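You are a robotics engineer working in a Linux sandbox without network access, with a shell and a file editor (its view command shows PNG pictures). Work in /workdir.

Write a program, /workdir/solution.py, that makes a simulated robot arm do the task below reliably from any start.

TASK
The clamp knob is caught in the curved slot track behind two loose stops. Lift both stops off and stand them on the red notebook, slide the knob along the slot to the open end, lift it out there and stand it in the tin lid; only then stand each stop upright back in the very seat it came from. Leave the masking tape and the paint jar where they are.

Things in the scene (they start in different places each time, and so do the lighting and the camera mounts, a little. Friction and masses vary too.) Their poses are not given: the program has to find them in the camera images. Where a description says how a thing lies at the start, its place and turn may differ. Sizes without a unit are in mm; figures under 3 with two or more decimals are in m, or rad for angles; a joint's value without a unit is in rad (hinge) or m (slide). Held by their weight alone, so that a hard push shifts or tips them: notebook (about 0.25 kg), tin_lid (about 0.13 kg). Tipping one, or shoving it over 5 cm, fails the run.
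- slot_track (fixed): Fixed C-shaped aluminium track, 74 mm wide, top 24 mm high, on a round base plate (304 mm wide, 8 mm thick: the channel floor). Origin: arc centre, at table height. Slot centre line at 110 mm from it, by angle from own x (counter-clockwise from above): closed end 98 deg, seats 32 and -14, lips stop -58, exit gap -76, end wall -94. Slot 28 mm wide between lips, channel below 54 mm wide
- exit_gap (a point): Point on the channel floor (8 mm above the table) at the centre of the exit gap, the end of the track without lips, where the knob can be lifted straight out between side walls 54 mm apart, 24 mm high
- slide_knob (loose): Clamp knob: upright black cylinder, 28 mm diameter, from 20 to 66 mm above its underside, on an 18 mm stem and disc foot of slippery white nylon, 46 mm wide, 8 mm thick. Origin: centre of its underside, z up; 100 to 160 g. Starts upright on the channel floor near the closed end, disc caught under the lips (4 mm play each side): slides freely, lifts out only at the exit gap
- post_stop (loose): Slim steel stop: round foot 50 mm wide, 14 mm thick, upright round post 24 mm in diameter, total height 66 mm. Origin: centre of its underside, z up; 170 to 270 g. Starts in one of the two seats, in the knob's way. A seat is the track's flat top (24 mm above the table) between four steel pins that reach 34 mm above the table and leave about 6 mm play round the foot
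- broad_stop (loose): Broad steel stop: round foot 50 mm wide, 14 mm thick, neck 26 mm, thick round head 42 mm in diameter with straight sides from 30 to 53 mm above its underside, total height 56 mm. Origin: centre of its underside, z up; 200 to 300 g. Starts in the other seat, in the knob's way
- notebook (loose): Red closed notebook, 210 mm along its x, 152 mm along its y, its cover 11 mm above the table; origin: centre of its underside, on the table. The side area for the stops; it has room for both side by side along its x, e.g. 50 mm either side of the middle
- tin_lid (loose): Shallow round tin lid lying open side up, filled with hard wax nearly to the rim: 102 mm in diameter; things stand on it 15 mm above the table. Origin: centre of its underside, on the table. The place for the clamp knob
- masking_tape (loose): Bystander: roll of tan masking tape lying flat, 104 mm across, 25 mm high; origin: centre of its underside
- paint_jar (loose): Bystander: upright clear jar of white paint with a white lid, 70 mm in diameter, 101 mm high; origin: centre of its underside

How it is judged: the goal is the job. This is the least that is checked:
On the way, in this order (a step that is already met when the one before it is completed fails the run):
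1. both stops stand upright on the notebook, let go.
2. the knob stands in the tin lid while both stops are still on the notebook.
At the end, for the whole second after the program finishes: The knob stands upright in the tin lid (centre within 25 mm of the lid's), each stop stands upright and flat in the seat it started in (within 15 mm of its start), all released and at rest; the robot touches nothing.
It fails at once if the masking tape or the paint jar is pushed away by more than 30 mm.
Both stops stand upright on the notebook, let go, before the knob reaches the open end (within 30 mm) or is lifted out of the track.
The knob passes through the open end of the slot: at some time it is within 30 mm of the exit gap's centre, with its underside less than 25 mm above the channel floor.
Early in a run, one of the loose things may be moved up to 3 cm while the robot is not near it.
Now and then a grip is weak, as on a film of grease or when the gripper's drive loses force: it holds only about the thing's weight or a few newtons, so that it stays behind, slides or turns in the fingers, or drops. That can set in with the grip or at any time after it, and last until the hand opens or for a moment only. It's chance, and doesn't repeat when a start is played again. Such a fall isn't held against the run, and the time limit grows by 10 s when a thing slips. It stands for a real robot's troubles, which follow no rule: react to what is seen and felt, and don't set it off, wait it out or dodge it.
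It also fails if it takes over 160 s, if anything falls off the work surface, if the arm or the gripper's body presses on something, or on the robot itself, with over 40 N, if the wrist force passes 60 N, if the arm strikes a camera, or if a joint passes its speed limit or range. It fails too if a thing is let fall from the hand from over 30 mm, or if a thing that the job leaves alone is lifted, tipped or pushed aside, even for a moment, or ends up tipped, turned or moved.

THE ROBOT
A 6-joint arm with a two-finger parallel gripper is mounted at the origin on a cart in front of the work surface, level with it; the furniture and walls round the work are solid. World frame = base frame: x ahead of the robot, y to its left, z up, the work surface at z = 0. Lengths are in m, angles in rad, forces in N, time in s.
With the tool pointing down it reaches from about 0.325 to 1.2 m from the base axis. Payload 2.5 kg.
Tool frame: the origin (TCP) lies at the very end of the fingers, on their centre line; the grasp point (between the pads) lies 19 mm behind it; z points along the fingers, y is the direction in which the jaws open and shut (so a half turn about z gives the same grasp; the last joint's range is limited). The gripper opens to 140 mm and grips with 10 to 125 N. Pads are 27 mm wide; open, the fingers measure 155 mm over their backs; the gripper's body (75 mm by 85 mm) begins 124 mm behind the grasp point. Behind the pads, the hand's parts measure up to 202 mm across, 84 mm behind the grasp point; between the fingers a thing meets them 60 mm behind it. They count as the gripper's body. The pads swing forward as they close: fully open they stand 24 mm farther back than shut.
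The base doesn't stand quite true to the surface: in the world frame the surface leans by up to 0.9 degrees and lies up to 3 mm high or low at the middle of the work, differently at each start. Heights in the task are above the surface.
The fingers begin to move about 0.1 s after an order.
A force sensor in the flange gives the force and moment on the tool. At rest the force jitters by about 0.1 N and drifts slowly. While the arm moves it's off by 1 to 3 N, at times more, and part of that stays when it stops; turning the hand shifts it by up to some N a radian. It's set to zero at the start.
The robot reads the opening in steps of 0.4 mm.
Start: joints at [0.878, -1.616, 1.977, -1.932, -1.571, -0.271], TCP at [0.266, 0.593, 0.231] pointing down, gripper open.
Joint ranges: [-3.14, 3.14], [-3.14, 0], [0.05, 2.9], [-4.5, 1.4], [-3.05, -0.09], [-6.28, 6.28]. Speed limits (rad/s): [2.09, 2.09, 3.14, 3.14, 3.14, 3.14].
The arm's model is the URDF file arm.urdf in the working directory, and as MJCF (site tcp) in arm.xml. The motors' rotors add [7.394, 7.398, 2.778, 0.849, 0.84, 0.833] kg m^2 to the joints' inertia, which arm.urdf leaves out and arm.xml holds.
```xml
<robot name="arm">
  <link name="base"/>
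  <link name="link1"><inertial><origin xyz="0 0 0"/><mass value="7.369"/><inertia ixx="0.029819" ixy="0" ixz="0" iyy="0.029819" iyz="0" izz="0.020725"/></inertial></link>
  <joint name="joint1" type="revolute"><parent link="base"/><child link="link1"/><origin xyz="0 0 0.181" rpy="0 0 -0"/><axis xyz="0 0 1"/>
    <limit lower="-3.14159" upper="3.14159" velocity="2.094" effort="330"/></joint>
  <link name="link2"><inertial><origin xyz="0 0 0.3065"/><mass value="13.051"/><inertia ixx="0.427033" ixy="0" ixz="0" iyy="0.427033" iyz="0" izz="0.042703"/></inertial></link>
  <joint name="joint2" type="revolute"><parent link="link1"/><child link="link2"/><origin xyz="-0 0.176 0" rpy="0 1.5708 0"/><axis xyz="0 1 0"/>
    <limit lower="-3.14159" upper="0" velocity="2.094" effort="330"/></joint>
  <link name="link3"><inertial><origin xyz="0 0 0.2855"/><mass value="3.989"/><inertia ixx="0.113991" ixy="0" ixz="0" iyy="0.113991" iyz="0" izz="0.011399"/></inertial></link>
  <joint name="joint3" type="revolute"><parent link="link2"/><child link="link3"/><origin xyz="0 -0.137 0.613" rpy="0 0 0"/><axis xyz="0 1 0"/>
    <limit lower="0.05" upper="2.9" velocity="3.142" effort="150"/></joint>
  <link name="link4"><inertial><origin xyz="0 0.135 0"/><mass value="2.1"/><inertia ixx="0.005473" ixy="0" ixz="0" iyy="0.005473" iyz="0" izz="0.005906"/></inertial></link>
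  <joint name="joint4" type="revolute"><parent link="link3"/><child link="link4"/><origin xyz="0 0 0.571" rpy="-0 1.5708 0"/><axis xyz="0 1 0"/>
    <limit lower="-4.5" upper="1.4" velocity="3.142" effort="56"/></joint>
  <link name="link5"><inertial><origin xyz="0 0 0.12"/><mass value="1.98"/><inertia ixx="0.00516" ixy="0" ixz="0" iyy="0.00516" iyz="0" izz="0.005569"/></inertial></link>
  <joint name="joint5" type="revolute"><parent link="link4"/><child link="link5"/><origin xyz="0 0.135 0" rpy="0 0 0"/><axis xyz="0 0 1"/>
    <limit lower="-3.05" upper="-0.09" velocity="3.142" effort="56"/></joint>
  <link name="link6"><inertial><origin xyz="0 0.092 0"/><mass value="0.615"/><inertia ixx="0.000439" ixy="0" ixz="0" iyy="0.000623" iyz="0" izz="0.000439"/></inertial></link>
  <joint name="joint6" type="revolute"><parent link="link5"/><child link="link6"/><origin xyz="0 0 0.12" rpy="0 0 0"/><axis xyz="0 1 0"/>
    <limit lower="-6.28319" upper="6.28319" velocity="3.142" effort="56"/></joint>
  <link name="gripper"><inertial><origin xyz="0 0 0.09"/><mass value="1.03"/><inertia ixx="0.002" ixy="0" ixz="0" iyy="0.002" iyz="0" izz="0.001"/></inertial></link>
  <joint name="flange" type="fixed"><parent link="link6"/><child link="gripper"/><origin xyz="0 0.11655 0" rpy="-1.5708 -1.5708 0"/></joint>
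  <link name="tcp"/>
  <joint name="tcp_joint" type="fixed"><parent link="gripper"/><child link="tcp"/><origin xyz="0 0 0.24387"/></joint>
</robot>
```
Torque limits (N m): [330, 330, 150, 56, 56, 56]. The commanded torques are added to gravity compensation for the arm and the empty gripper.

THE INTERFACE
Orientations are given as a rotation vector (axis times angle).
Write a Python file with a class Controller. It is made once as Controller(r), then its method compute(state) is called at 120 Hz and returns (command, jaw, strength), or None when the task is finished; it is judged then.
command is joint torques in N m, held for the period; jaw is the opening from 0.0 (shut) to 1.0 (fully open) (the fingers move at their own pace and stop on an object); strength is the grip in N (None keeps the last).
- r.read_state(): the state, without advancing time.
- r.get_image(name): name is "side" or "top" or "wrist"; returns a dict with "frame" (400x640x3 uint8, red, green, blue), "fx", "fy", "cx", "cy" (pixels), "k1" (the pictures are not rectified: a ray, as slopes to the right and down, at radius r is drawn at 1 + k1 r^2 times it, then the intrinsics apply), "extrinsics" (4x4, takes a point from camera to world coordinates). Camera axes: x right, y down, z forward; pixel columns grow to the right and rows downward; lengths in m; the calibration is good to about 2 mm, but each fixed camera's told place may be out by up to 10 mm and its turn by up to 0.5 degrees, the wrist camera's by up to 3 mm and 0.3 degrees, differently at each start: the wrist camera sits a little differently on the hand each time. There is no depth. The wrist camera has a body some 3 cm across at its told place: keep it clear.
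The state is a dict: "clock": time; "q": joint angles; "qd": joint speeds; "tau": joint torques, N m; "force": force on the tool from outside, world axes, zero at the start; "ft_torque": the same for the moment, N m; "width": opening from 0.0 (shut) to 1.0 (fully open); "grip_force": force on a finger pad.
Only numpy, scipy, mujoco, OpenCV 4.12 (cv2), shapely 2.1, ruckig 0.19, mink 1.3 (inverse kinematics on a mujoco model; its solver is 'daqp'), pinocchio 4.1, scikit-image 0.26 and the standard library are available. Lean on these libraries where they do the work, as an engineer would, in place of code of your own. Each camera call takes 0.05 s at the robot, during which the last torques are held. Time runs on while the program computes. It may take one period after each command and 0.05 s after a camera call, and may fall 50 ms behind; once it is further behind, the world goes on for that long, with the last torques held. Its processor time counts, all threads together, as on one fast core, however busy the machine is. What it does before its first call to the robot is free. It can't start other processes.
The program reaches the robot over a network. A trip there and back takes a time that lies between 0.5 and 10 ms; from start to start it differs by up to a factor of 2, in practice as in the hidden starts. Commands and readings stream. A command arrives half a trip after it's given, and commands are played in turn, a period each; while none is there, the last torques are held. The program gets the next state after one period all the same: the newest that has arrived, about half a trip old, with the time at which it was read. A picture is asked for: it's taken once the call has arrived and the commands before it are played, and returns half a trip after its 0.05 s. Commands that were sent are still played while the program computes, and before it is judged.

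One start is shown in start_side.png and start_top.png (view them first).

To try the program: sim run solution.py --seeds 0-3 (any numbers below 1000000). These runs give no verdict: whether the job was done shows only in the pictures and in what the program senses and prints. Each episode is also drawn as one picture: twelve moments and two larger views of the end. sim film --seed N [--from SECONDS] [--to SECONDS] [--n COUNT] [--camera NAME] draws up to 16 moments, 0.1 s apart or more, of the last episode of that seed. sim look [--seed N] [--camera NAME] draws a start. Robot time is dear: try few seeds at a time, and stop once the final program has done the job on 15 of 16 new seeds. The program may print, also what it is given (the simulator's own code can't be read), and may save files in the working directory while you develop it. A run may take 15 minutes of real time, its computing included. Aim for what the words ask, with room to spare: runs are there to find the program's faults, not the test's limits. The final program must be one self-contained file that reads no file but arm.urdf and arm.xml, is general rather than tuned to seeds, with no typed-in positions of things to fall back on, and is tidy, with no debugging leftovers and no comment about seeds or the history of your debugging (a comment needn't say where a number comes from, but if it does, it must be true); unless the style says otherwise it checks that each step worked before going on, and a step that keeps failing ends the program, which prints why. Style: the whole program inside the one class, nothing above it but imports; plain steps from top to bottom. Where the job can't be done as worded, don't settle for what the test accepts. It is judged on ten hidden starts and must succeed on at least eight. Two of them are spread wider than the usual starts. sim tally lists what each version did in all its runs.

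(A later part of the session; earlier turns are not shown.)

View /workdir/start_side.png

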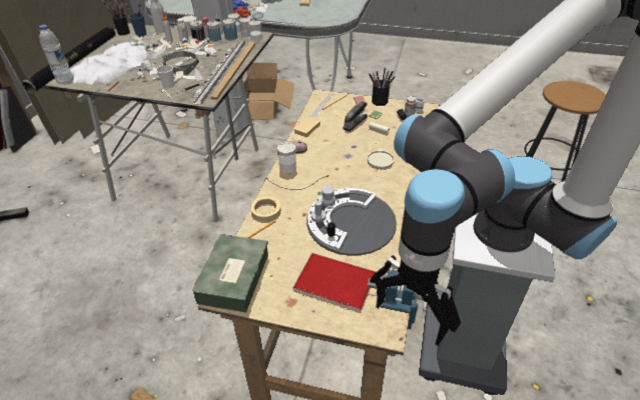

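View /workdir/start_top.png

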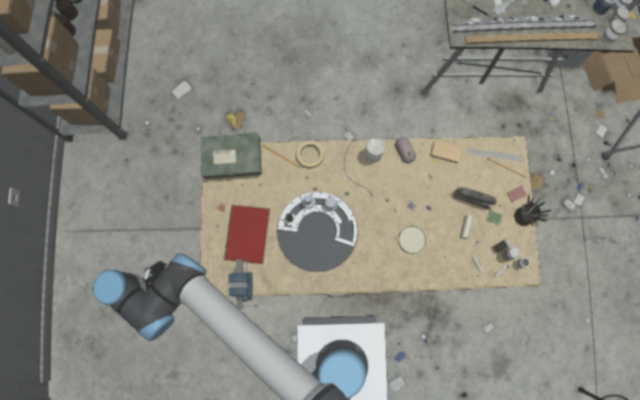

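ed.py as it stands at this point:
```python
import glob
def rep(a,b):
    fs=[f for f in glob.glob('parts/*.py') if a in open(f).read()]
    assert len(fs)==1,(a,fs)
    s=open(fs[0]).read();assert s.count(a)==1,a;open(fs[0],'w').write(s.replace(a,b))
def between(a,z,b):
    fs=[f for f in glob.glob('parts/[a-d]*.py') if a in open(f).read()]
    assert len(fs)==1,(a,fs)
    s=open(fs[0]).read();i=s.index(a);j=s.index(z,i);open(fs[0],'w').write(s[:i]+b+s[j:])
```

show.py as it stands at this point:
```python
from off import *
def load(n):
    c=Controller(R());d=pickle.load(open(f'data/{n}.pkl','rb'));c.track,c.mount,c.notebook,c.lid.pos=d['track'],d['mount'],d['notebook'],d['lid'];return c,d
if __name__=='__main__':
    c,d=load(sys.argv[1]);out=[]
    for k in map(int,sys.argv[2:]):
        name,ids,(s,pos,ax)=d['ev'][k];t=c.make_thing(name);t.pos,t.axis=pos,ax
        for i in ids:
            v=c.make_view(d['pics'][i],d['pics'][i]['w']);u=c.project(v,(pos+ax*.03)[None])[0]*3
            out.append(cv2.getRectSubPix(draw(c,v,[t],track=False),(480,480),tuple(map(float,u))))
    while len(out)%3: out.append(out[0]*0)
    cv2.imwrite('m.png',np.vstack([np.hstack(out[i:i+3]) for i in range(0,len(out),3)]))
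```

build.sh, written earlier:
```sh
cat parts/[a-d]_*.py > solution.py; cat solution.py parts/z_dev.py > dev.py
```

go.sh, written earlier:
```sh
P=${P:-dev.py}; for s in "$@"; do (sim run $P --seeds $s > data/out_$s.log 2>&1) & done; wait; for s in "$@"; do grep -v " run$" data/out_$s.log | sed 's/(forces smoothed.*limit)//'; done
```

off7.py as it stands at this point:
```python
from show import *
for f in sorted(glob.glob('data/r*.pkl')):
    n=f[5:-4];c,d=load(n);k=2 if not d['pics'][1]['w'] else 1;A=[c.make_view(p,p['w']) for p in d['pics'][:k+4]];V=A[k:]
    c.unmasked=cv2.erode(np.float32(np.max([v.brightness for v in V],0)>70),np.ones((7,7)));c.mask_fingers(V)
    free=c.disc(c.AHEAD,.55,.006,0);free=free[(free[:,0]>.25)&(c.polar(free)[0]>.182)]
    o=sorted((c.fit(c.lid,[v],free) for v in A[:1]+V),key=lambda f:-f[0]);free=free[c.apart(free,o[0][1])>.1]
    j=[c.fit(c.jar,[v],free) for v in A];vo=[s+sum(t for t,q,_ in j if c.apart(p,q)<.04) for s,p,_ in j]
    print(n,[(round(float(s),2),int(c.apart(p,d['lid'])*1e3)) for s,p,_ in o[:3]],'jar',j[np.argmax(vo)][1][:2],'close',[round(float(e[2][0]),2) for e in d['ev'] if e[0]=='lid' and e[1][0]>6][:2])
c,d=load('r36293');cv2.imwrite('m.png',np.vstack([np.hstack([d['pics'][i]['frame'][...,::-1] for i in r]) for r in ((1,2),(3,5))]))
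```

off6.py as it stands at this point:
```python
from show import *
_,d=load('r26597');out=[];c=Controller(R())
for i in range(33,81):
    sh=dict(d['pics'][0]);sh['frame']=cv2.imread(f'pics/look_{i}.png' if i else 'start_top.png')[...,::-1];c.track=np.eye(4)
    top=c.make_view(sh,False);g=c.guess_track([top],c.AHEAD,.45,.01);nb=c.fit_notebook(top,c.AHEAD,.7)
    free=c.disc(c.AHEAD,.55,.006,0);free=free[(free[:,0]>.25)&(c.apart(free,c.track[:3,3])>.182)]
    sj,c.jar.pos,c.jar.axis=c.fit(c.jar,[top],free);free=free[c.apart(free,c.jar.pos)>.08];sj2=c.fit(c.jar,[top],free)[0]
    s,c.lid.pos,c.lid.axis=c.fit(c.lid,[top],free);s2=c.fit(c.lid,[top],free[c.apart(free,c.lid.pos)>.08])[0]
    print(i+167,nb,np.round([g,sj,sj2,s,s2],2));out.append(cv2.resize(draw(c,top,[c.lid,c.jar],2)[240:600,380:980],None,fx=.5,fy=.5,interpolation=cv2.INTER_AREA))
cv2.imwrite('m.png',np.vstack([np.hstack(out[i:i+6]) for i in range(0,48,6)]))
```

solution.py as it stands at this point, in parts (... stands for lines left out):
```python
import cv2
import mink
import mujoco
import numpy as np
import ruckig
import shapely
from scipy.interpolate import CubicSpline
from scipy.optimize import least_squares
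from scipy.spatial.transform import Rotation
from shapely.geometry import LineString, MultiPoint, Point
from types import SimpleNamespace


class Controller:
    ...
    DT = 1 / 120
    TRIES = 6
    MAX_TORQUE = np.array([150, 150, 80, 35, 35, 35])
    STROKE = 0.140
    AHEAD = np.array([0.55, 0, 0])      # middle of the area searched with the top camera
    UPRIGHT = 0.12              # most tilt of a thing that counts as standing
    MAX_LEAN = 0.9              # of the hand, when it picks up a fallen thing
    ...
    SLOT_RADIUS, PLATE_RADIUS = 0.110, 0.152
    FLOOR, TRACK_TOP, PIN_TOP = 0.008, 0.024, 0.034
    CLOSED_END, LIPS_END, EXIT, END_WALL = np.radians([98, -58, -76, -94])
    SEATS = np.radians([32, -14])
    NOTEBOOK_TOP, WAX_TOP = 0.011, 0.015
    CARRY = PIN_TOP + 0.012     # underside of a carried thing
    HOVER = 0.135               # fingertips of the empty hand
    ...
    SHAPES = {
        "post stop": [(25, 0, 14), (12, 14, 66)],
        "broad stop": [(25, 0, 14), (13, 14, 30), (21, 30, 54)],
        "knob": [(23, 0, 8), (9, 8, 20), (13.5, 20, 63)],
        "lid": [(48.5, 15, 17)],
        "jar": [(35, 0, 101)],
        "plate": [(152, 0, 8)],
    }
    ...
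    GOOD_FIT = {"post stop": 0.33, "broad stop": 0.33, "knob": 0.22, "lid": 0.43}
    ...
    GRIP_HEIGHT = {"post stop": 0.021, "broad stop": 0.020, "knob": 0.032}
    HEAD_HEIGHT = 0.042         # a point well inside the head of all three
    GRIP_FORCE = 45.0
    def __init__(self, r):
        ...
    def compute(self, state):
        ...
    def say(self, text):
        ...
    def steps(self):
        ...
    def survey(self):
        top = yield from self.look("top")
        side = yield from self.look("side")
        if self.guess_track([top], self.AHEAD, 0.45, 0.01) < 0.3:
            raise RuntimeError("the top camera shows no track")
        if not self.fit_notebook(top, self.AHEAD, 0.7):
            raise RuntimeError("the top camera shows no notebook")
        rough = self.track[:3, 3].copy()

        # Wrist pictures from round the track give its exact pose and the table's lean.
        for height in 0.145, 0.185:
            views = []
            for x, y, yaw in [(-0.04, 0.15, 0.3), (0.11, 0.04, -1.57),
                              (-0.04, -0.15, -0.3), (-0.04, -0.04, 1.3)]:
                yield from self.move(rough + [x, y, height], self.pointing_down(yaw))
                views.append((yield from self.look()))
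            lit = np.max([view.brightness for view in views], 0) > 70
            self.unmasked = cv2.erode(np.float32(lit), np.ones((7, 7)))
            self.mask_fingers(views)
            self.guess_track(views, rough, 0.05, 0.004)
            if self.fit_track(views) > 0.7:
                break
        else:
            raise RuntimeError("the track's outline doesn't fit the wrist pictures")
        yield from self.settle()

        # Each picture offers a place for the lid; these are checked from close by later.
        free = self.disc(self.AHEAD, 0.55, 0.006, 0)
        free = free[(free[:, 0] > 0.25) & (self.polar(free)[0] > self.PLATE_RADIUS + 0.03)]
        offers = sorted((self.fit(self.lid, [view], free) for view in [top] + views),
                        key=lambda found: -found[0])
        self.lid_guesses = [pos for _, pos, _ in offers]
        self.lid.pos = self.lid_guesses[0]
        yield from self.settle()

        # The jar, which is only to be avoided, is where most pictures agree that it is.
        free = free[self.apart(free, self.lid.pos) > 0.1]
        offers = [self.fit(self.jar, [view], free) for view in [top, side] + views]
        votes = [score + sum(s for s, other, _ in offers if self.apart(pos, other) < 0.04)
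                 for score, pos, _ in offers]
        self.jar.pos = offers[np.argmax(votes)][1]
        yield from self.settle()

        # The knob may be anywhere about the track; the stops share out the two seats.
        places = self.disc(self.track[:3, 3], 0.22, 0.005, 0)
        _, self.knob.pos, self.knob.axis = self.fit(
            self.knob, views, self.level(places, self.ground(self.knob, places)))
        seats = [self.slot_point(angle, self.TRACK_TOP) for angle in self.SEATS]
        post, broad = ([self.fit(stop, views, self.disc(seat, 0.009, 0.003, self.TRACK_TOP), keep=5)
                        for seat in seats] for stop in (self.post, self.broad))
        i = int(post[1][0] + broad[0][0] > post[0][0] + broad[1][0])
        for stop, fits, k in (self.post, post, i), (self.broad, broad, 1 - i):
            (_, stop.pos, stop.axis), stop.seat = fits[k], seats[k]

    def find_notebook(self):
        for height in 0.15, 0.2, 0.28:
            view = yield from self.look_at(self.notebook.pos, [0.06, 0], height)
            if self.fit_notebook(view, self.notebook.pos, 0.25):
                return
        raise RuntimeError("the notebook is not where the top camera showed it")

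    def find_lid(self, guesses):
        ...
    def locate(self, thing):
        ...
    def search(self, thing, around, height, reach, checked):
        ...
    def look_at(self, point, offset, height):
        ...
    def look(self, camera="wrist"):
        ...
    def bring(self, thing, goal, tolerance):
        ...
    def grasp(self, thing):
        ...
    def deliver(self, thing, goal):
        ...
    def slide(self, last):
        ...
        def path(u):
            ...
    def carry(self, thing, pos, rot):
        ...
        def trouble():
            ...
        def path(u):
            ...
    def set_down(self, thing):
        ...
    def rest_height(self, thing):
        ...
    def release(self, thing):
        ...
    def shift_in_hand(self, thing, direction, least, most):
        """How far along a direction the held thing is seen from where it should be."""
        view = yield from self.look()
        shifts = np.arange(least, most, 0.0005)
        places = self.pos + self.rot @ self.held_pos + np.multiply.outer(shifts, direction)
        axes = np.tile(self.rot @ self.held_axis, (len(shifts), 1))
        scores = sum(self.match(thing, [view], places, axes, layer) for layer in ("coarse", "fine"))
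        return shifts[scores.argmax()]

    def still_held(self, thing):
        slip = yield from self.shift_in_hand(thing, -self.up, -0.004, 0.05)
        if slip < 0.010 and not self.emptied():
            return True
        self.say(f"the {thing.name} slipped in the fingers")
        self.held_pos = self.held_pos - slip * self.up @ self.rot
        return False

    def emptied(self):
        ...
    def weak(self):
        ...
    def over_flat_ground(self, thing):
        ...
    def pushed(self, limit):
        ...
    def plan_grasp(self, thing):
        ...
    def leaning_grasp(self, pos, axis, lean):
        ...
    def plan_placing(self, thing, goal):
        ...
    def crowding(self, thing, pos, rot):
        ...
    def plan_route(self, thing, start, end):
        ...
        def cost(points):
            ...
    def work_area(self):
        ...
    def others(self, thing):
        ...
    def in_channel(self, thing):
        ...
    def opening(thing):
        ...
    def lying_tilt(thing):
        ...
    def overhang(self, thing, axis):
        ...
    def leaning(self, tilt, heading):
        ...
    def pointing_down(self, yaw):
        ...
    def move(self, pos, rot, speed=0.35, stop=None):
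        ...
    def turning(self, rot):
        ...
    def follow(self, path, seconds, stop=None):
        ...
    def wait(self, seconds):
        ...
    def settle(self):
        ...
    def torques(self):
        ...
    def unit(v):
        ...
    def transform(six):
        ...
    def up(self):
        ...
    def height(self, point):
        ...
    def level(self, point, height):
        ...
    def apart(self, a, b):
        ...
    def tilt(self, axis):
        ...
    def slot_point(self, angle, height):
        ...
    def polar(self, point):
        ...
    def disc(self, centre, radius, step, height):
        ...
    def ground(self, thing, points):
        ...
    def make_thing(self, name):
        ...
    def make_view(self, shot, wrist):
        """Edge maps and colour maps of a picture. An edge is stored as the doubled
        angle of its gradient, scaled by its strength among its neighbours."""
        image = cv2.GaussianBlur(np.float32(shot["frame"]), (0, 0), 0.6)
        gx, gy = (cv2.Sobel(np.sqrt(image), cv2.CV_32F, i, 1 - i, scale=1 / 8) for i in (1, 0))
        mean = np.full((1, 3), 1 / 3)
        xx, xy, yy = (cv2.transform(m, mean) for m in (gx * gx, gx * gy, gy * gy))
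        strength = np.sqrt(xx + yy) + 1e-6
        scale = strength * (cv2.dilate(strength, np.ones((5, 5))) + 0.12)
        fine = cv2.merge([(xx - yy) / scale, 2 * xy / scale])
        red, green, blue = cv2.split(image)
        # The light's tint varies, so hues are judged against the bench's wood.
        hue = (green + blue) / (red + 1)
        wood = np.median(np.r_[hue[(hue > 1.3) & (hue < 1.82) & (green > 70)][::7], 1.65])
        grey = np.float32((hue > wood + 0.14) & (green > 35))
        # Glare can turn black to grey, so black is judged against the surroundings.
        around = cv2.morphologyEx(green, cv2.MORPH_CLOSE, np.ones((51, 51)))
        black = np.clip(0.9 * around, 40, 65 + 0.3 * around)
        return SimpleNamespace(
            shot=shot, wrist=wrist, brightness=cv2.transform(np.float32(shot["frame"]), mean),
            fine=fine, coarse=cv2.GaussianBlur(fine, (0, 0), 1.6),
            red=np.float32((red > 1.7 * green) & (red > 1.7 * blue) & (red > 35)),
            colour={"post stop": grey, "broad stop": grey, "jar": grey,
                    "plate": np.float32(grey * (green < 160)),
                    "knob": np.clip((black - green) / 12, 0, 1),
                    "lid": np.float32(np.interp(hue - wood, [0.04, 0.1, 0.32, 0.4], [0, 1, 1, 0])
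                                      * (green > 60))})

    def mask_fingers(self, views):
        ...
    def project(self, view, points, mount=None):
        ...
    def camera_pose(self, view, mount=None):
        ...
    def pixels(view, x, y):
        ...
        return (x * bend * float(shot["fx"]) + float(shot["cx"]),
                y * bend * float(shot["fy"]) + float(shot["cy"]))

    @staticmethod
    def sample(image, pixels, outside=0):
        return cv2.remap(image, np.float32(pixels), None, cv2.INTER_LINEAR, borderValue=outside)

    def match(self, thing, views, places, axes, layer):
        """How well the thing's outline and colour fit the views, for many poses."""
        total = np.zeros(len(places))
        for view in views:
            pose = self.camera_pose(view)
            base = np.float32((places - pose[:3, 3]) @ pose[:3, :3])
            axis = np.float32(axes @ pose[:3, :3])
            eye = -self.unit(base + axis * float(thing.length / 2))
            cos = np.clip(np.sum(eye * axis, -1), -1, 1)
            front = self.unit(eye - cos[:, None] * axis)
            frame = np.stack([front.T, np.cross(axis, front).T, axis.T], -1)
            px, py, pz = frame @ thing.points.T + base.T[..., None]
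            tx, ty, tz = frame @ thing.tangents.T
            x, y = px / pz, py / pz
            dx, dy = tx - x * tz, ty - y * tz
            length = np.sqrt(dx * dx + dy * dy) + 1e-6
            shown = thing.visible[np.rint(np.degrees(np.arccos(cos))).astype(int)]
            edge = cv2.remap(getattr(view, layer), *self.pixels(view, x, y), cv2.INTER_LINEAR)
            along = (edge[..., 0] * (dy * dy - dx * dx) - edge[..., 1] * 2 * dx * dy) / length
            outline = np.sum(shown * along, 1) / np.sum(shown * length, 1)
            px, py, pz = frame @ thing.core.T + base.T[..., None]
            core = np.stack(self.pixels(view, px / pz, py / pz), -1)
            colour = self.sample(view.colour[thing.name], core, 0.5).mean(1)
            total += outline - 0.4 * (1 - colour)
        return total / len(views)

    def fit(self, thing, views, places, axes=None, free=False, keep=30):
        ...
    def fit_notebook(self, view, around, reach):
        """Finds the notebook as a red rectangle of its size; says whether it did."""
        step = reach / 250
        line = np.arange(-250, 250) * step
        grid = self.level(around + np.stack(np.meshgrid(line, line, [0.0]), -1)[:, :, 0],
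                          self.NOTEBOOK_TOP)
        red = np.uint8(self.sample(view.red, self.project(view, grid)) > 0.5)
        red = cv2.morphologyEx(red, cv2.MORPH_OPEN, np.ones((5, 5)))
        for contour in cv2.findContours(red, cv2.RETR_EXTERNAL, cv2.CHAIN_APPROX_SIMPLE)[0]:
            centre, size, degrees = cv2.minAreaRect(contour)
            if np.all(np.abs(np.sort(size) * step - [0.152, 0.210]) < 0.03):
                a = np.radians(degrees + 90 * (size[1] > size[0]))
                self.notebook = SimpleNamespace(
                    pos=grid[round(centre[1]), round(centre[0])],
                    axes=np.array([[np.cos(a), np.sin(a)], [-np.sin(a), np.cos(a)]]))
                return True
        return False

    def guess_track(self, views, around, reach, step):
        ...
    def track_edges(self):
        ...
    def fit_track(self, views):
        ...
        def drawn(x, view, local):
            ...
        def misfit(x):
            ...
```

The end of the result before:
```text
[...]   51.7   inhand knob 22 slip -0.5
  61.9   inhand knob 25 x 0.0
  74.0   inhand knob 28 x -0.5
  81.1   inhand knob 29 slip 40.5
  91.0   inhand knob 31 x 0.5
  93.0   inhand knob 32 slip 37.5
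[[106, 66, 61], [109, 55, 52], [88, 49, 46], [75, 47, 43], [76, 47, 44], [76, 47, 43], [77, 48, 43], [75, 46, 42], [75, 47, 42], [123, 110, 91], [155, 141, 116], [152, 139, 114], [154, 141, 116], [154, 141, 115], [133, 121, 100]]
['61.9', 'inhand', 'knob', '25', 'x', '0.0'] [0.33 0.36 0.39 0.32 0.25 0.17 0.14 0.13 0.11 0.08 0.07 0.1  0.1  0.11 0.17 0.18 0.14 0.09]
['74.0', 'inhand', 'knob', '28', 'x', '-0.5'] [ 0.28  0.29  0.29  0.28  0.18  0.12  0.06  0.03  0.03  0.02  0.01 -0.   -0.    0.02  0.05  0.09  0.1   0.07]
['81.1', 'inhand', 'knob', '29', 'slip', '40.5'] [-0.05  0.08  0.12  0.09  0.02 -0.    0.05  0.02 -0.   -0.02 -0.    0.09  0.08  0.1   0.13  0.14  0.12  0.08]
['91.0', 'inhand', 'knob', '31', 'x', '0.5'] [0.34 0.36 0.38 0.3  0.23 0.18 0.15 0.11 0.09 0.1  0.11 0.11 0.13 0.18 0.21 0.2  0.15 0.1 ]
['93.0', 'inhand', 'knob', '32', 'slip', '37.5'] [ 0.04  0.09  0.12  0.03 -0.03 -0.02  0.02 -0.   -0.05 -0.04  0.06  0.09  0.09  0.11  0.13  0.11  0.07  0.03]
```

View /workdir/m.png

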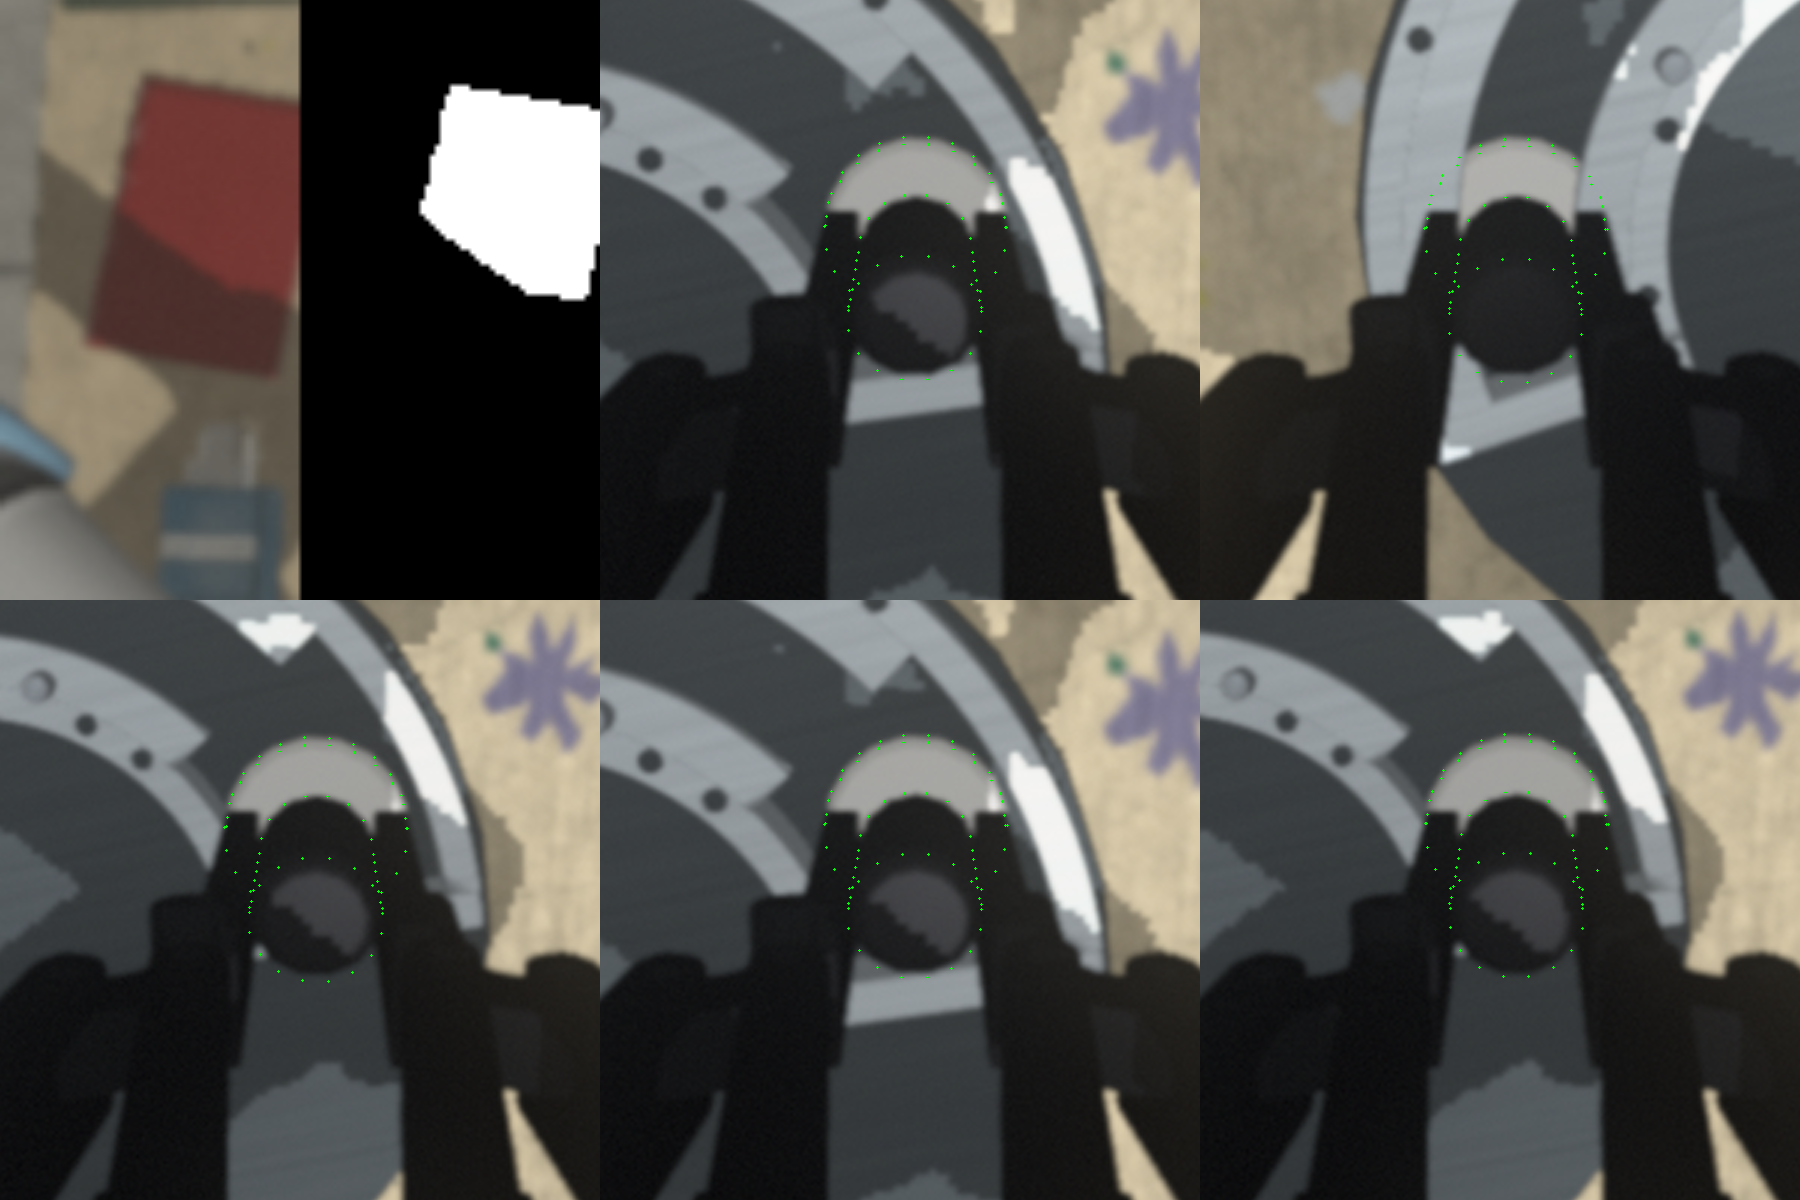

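```bash
cd /workdir; python - <<'E'
from ed import *
rep("def match(self, thing, views, places, axes, layer):","def match(self, thing, views, places, axes, layer, colour_weight=0.4):")
rep("outline - 0.4 * (1 - colour)","outline - colour_weight * (1 - colour)")
rep('''        scores = sum(self.match(thing, [view], places, axes, layer) for layer in ("coarse", "fine"))
''','''        # By outline alone: colour can't tell the black knob from the black fingers.
        scores = sum(self.match(thing, [view], places, axes, layer, colour_weight=0)
                     for layer in ("coarse", "fine"))
''')
rep("-self.up, -0.004, 0.05)","-self.up, -0.004, 0.032)")
rep("red=np.float32((red > 1.7 * green) & (red > 1.7 * blue) & (red > 35)),","red=np.float32((red > 1.2 * green + 5) & (red - green > 2.5 * np.abs(green - blue))),")
rep('''        red = cv2.morphologyEx(red, cv2.MORPH_OPEN, np.ones((5, 5)))
''','''        # Fill in the things that stand on it, and strip off paint stains that touch it.
        brush = cv2.getStructuringElement(cv2.MORPH_ELLIPSE, (int(0.024 / step) | 1,) * 2)
        red = cv2.morphologyEx(np.uint8(binary_fill_holes(red)), cv2.MORPH_OPEN, brush)
''')
rep("red = np.uint8(self.sample(view.red, self.project(view, grid)) > 0.5)","red = self.sample(view.red, self.project(view, grid)) > 0.5")
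rep("from scipy.optimize","from scipy.ndimage import binary_fill_holes\nfrom scipy.optimize")
rep('''        if not self.fit_notebook(top, self.AHEAD, 0.7):
            raise RuntimeError("the top camera shows no notebook")''','''        if not any(self.fit_notebook(view, self.AHEAD, 0.7) for view in (top, side)):
            raise RuntimeError("the fixed cameras show no notebook")''')
rep("where the top camera showed it","where it was last seen")
E
sh build.sh; cat > off10.py <<'E'
from show import *
mar=[];sizes={True:[],False:[]};o=cv2.minAreaRect;last=[]
def spy(x): r=o(x);last.append(r[1]);return r
cv2.minAreaRect=spy
for f in sorted(glob.glob('data/r*.pkl')):
    n=f[5:-4];c,d=load(n);T={'knob':c.knob,'post':c.post,'broad':c.broad}
    for l in [l.split() for l in open(f'data/{n}.txt') if 'inhand' in l and 'slip' in l]:
        t=T[l[2]];i=int(l[-3]);v=c.make_view(d['pics'][i],True);p,R_,hp,ha=d['pics'][i]['hand'];s=np.arange(-.004,.032,.0005)
        sc=sum(c.match(t,[v],p+R_@hp-np.outer(s,c.up),np.tile(R_@ha,(len(s),1)),k,0) for k in('fine','coarse'))
        mar.append((round(float(sc[s<.01].max()-sc[s>=.01].max()),2),n,l[2],l[-1],round(float(s[sc.argmax()]*1e3),1)))
    if d['notebook']:
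        for p in d['pics']:
            if p['w'] and abs(c.height(p['hand'][0])-.15)<1e-4 and p['t']>9:
                ok=c.fit_notebook(c.make_view(p,True),d['notebook'].pos,.25);sizes[True].append([*np.sort(last[-1]),c.apart(c.notebook.pos,d['notebook'].pos)*1e3]);assert ok,n
    c.track=np.eye(4);assert c.fit_notebook(c.make_view(d['pics'][0],False),c.AHEAD,.7),n;sizes[False].append(np.sort(last[-1])*2.8)
    if not d['pics'][1]['w']: print('side',c.fit_notebook(c.make_view(d['pics'][1],False),c.AHEAD,.7),end=' ')
for i in list(range(1,7))+list(range(9,81)):
    sh=dict(d['pics'][0],frame=cv2.imread(f'pics/look_{i}.png')[...,::-1])
    if not c.fit_notebook(c.make_view(sh,False),c.AHEAD,.7): print('miss',i)
print(len(mar),sorted(mar)[:14])
for k,v in sizes.items(): print(k,len(v),np.min(v,0),np.max(v,0))
E
python off10.py
```

```text
side True side True side True side True side True side True side True side True 172 [(-0.31, 'r69999', 'broad', '24.0', 24.0), (-0.2, 'r78264', 'broad', '17.5', 17.5), (-0.03, 'r50457', 'knob', '12.0', 12.0), (0.01, 'r13184', 'knob', '38.5', -4.0), (0.14, 'r76205', 'post', '1.0', 1.0), (0.15, 'r35293', 'knob', '6.0', 6.0), (0.15, 'r3655', 'post', '1.5', 1.5), (0.15, 'r76205', 'post', '-0.5', -0.5), (0.17, 'r35836', 'post', '0.0', 0.0), (0.18, 'r3655', 'broad', '2.0', 2.0), (0.18, 'r51979', 'knob', '5.0', 5.0), (0.18, 'r52392', 'broad', '1.0', 1.0), (0.18, 'r76205', 'broad', '0.5', 0.5), (0.18, 'r9469', 'knob', '5.5', 5.5)]
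True 61 [148.     208.5357   0.    ] [149.4798 212.5026   2.236 ]
False 35 [142.8    205.9425] [149.4661 212.0619]
```

```bash
cd /workdir; sed -i 's/sc\[s<.01\].max()-sc\[s>=.01\].max()/sc.max()/' off10.py; python off10.py | head -1
```

```text
side True side True side True side True side True side True side True side True 172 [(0.26, 'r13184', 'knob', '38.5', -4.0), (0.39, 'r62333', 'knob', '0.5', 0.5), (0.41, 'r26597', 'knob', '0.5', 0.5), (0.45, 'r9469', 'knob', '0.5', 0.5), (0.46, 'r62333', 'knob', '-2.5', -2.5), (0.49, 'r50457', 'knob', '-4.0', -4.0), (0.5, 'r80544', 'knob', '-0.5', -0.5), (0.53, 'r2498', 'post', '0.5', 0.5), (0.53, 'r52392', 'knob', '-2.5', 2.0), (0.54, 'r13184', 'knob', '1.5', 1.5), (0.55, 'r4343', 'knob', '0.0', 0.0), (0.57, 'r35836', 'knob', '0.5', 0.5), (0.58, 'r26597', 'knob', '0.5', 0.5), (0.6, 'r52392', 'knob', '1.0', 1.0)]
```

```bash
cd /workdir; export P=solution.py; sh go.sh 6007 6008 | grep -vE "drawn|printed|both stops stand|knob stands in"; if grep -q "done:" data/out_6007.log && grep -q "done:" data/out_6008.log; then for b in 7000 7004 7008 7012; do sh go.sh $(seq $b $((b+3))); done | grep -vE "drawn|printed|both stops stand|knob stands in"; python -c "
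import cv2,glob,numpy as np
o=[]
for s in range(7000,7016):
    i=cv2.imread(glob.glob(f'pics/film_*_{s}.png')[0]);a=np.hstack([cv2.resize(i[770:1050,140:460],(280,245)),cv2.resize(i[820:1010,760:1070],(400,245))]);cv2.putText(a,str(s),(285,20),0,.7,(0,255,255),2);o.append(a)
o+=[o[0]*0]*2
cv2.imwrite('m.png',np.vstack([np.hstack(o[i:i+3]) for i in range(0,18,3)]))"; fi; sim tally | tail -2
```

View /workdir/m.png

```text
seed 6007: ran (115.05 s, 0.67 s of it while the program computed)
  peaks : {'wrist_N': 7.74, 'joint_speed': 0.71}
      43.6 s  unlike the task's wording, the knob stands outside the slot: feeding it in to the closed end, to do the job from there
     113.7 s  done: both stops are back in their seats
seed 6008: ran (120.37 s, 0.68 s of it while the program computed)
  peaks : {'wrist_N': 8.55, 'joint_speed': 0.65}
      46.8 s  unlike the task's wording, the knob stands outside the slot: feeding it in to the closed end, to do the job from there
     119.0 s  done: both stops are back in their seats
seed 7000: ran (92.33 s, 0.66 s of it while the program computed)
  peaks : {'wrist_N': 7.79, 'joint_speed': 0.74}
      91.0 s  done: both stops are back in their seats
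seed 7001: ran (95.46 s, 1.62 s of it while the program computed)
  peaks : {'wrist_N': 36.89, 'joint_speed': 0.67}
      55.1 s  unlike the task's wording, the knob stands outside the slot: feeding it in to the closed end, to do the job from there
      59.2 s  the knob snagged or the grip gave way on lifting
      61.9 s  the knob is 220 mm from its goal and leans 0 deg
      65.7 s  the knob snagged or the grip gave way on lifting
      68.3 s  the knob is 220 mm from its goal and leans 0 deg
      72.2 s  the knob snagged or the grip gave way on lifting
      74.8 s  the knob is 220 mm from its goal and leans 0 deg
      78.6 s  the knob snagged or the grip gave way on lifting
      81.2 s  the knob is 219 mm from its goal and leans 0 deg
      85.1 s  the knob snagged or the grip gave way on lifting
      87.7 s  the knob is 219 mm from its goal and leans 0 deg
      91.5 s  the knob snagged or the grip gave way on lifting
      94.1 s  giving up: the knob keeps missing its goal
seed 7002: ran (98.62 s, 0.67 s of it while the program computed)
  peaks : {'wrist_N': 8.05, 'joint_speed': 0.66}
      97.3 s  done: both stops are back in their seats
seed 7003: ran (98.26 s, 0.63 s of it while the program computed)
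  peaks : {'wrist_N': 8.48, 'joint_speed': 0.65}
      96.9 s  done: both stops are back in their seats
seed 7004: ran (109.92 s, 0.68 s of it while the program computed)
  peaks : {'wrist_N': 8.35, 'joint_speed': 0.65}
      49.1 s  the grip on the knob is weak
      51.1 s  the knob is 187 mm from its goal and leans 0 deg
      55.0 s  the knob stuck or slipped in the slot
      58.1 s  the knob is 187 mm from its goal and leans 0 deg
     108.6 s  done: both stops are back in their seats
seed 7005: ran (96.37 s, 0.69 s of it while the program computed)
  peaks : {'wrist_N': 8.58, 'joint_speed': 0.65}
      95.0 s  done: both stops are back in their seats
seed 7006: ran (96.47 s, 0.71 s of it while the program computed)
  peaks : {'wrist_N': 9.5, 'joint_speed': 0.64}
      95.1 s  done: both stops are back in their seats
seed 7007: ran (96.0 s, 0.7 s of it while the program computed)
  peaks : {'wrist_N': 8.71, 'joint_speed': 0.63}
      94.6 s  done: both stops are back in their seats
seed 7008: ran (102.65 s, 0.7 s of it while the program computed)
  peaks : {'wrist_N': 9.03, 'joint_speed': 0.66}
     101.3 s  done: both stops are back in their seats
seed 7009: ran (133.17 s, 0.68 s of it while the program computed)
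  peaks : {'wrist_N': 7.74, 'joint_speed': 0.65}
      47.1 s  unlike the task's wording, the knob stands outside the slot: feeding it in to the closed end, to do the job from there
      50.5 s  the grip on the knob is weak
      52.5 s  the knob is 117 mm from its goal and leans 0 deg
      67.1 s  the knob stuck or slipped in the slot
      70.5 s  the knob is 214 mm from its goal and leans 0 deg
     131.8 s  done: both stops are back in their seats
seed 7010: ran (98.02 s, 0.69 s of it while the program computed)
  peaks : {'wrist_N': 8.4, 'joint_speed': 0.65}
      96.7 s  done: both stops are back in their seats
seed 7011: ran (128.17 s, 0.73 s of it while the program computed)
  peaks : {'wrist_N': 8.33, 'joint_speed': 0.64}
      50.0 s  unlike the task's wording, the knob stands outside the slot: feeding it in to the closed end, to do the job from there
     126.8 s  done: both stops are back in their seats
seed 7012: ran (101.43 s, 0.67 s of it while the program computed)
  peaks : {'wrist_N': 8.88, 'joint_speed': 0.64}
     100.1 s  done: both stops are back in their seats
seed 7013: ran (99.98 s, 0.68 s of it while the program computed)
  peaks : {'wrist_N': 8.12, 'joint_speed': 0.66}
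      98.6 s  done: both stops are back in their seats
seed 7014: ran (95.81 s, 0.68 s of it while the program computed)
  peaks : {'wrist_N': 8.48, 'joint_speed': 0.67}
      94.5 s  done: both stops are back in their seats
seed 7015: ran (99.69 s, 0.67 s of it while the program computed)
  peaks : {'wrist_N': 9.23, 'joint_speed': 0.65}
      98.3 s  done: both stops are back in their seats
version 26, t.py: 2 runs, on seeds 6007-6008; peak wrist force 8 N, highest fall 0 mm, largest shift of a thing to be left alone 410 mm
version 27, solution.py as it stands: 18 runs, on seeds 6007-6008,7000-7015; peak wrist force 37 N, highest fall 1 mm, largest shift of a thing to be left alone 310 mm
```

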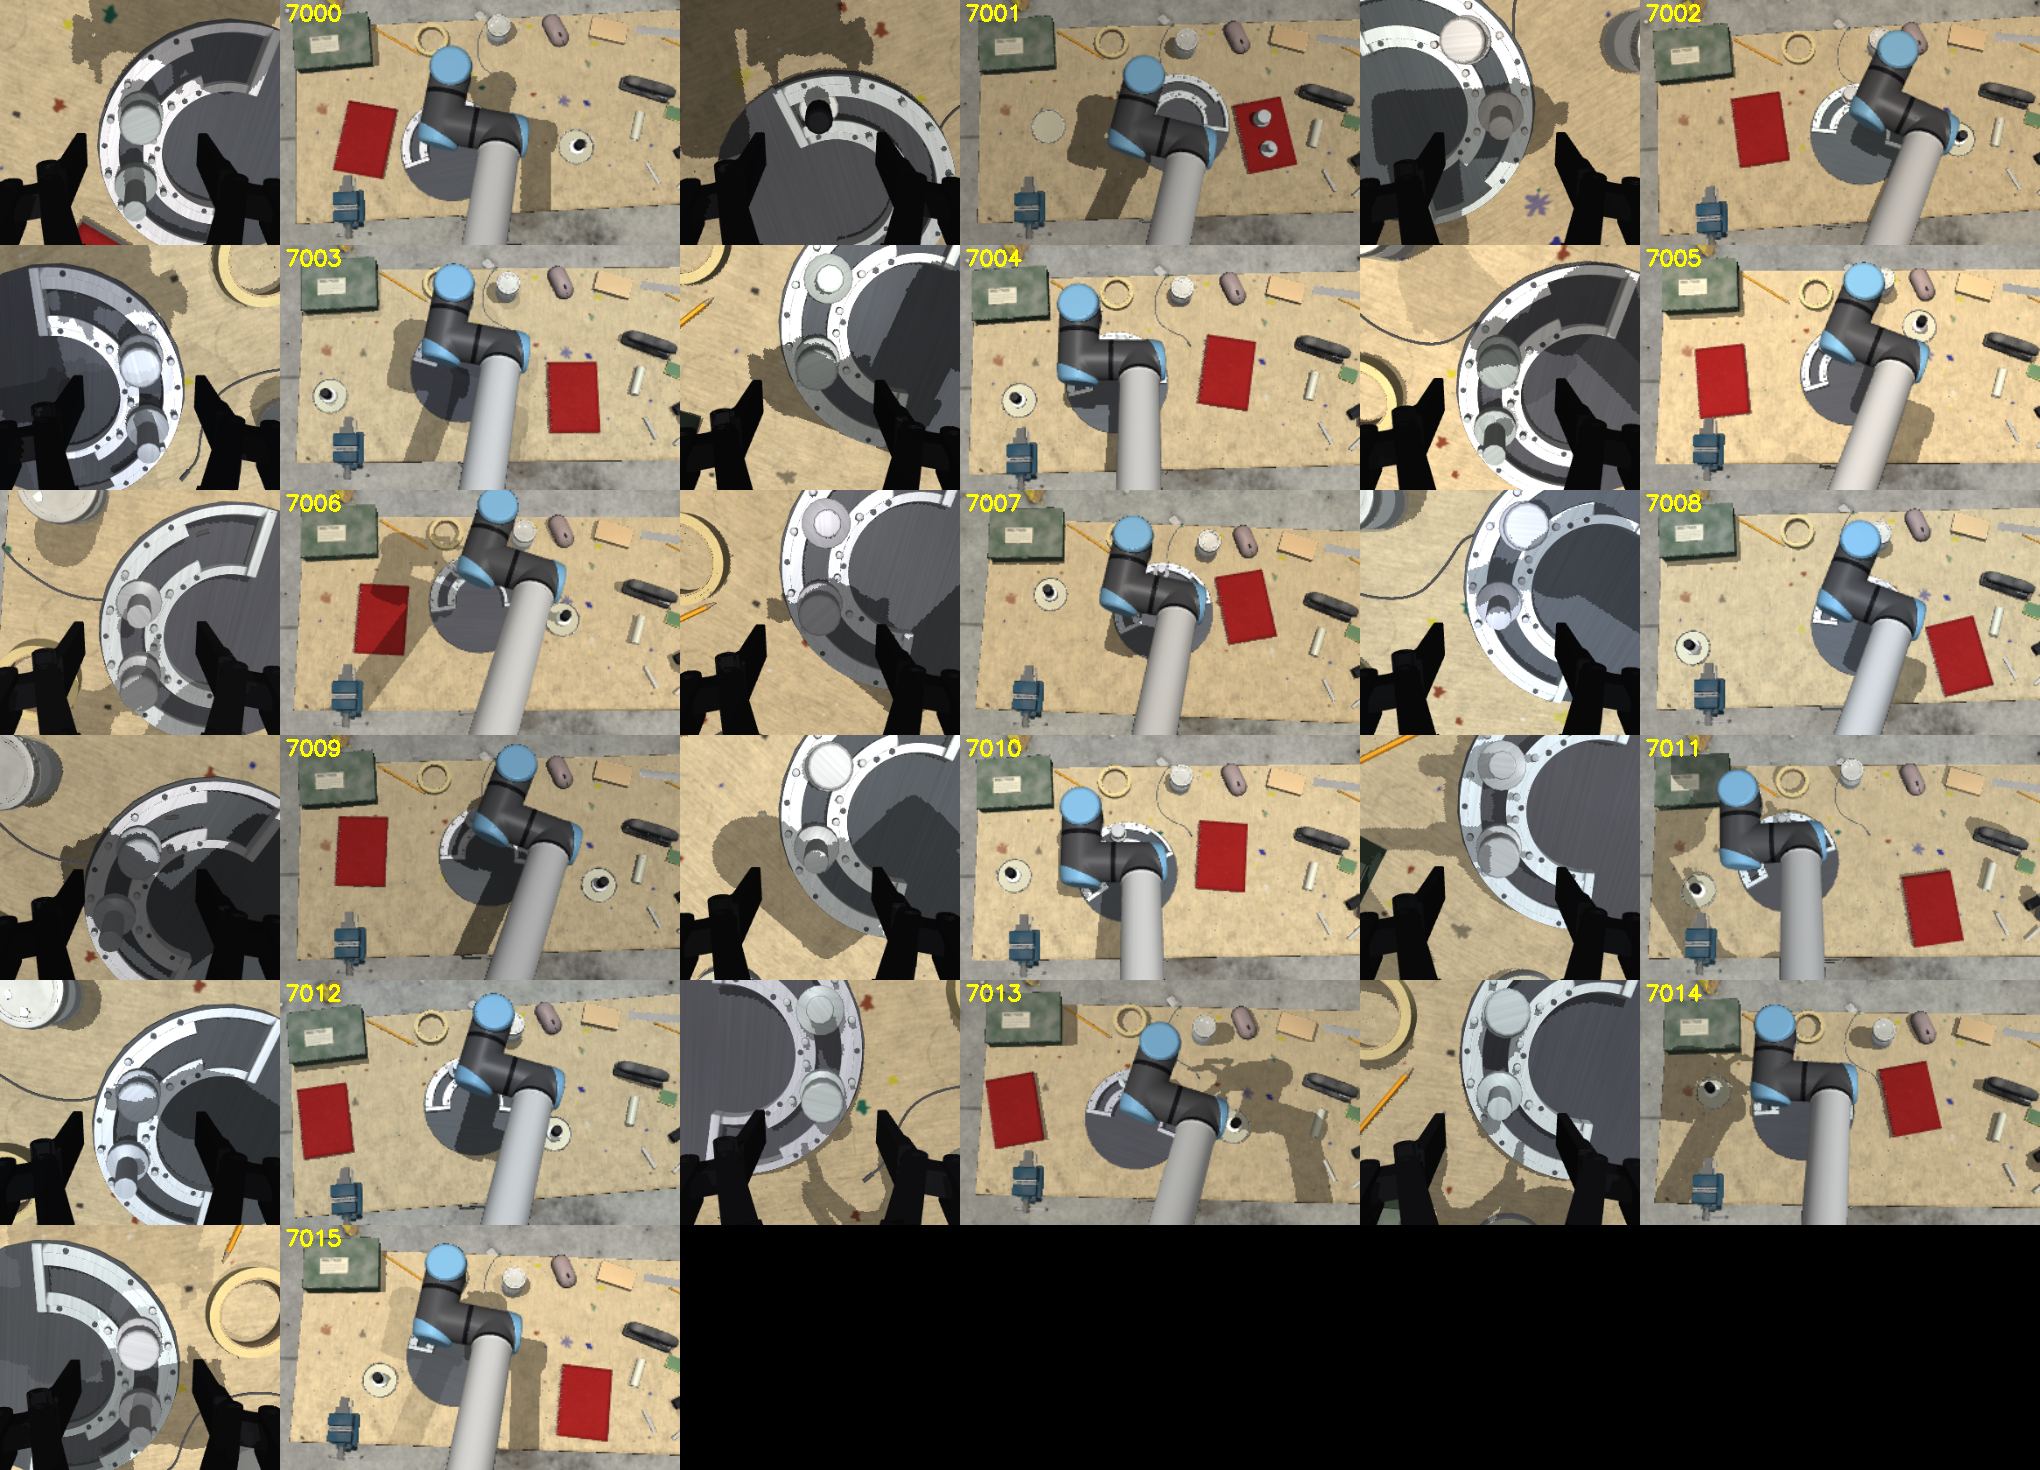

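```bash
cd /workdir; sim film --seed 7001 --from 44 --to 60 --n 12 --camera wrist | tee f.txt; cp $(grep -o '/workdir/pics/[^ ]*png' f.txt) m2.png; cat data/out_7001.log | head -6; mkdir -p dev; mv parts data off*.py inj* bu.sh bump.txt gr.sh grease.txt go.sh build.sh ed.py dev.py t.py probe.py show.py plot.py ortho.py f.txt m.png dev/; rm -rf __pycache__; ls; grep -niE "seed|debug|pickle|dbg|open\(" solution.py; sim tally | tail -1
```

View /workdir/m2.png

```text
picture: /workdir/pics/part_2_7001.png
seed 7001: ran (95.46 s, 1.62 s of it while the program computed)
  peaks (forces smoothed over 0.04 s; joint_speed as a share of its limit): {'wrist_N': 36.89, 'joint_speed': 0.67}
  printed:
      51.0 s  both stops stand on the notebook
      55.1 s  unlike the task's wording, the knob stands outside the slot: feeding it in to the closed end, to do the job from there
      59.2 s  the knob snagged or the grip gave way on lifting
arm.urdf
arm.xml
dev
m2.png
pics
solution.py
start_side.png
start_top.png
version 27, solution.py as it stands: 18 runs, on seeds 6007-6008,7000-7015; peak wrist force 37 N, highest fall 1 mm, largest shift of a thing to be left alone 310 mm
```

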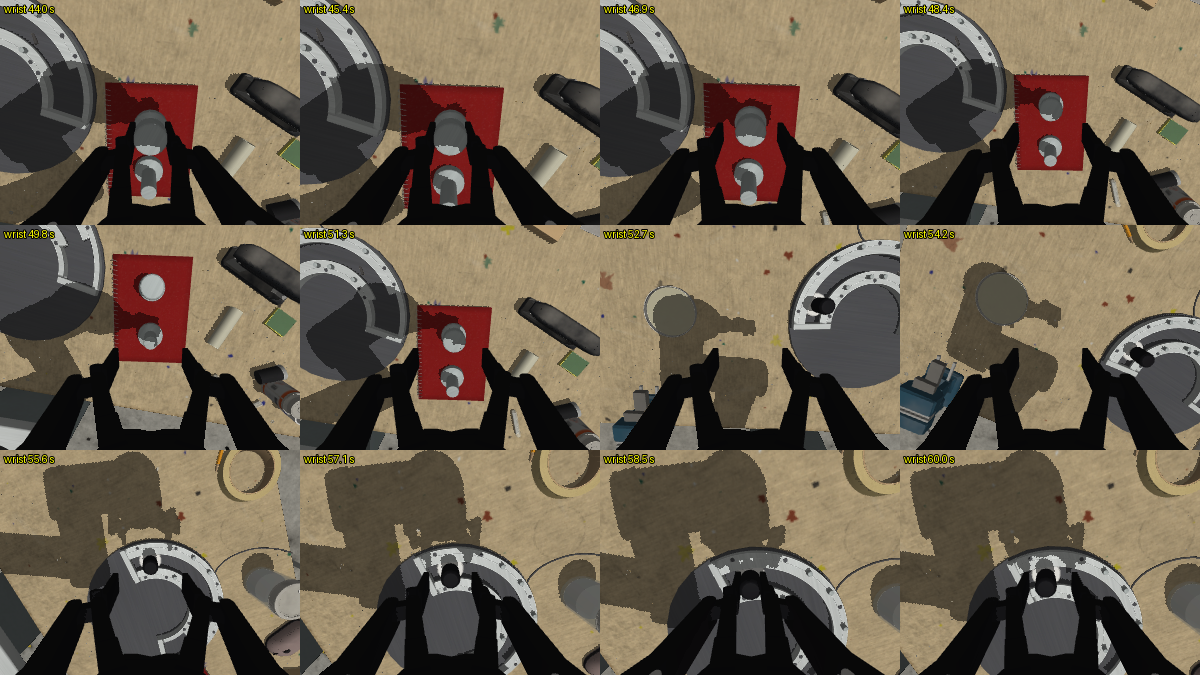

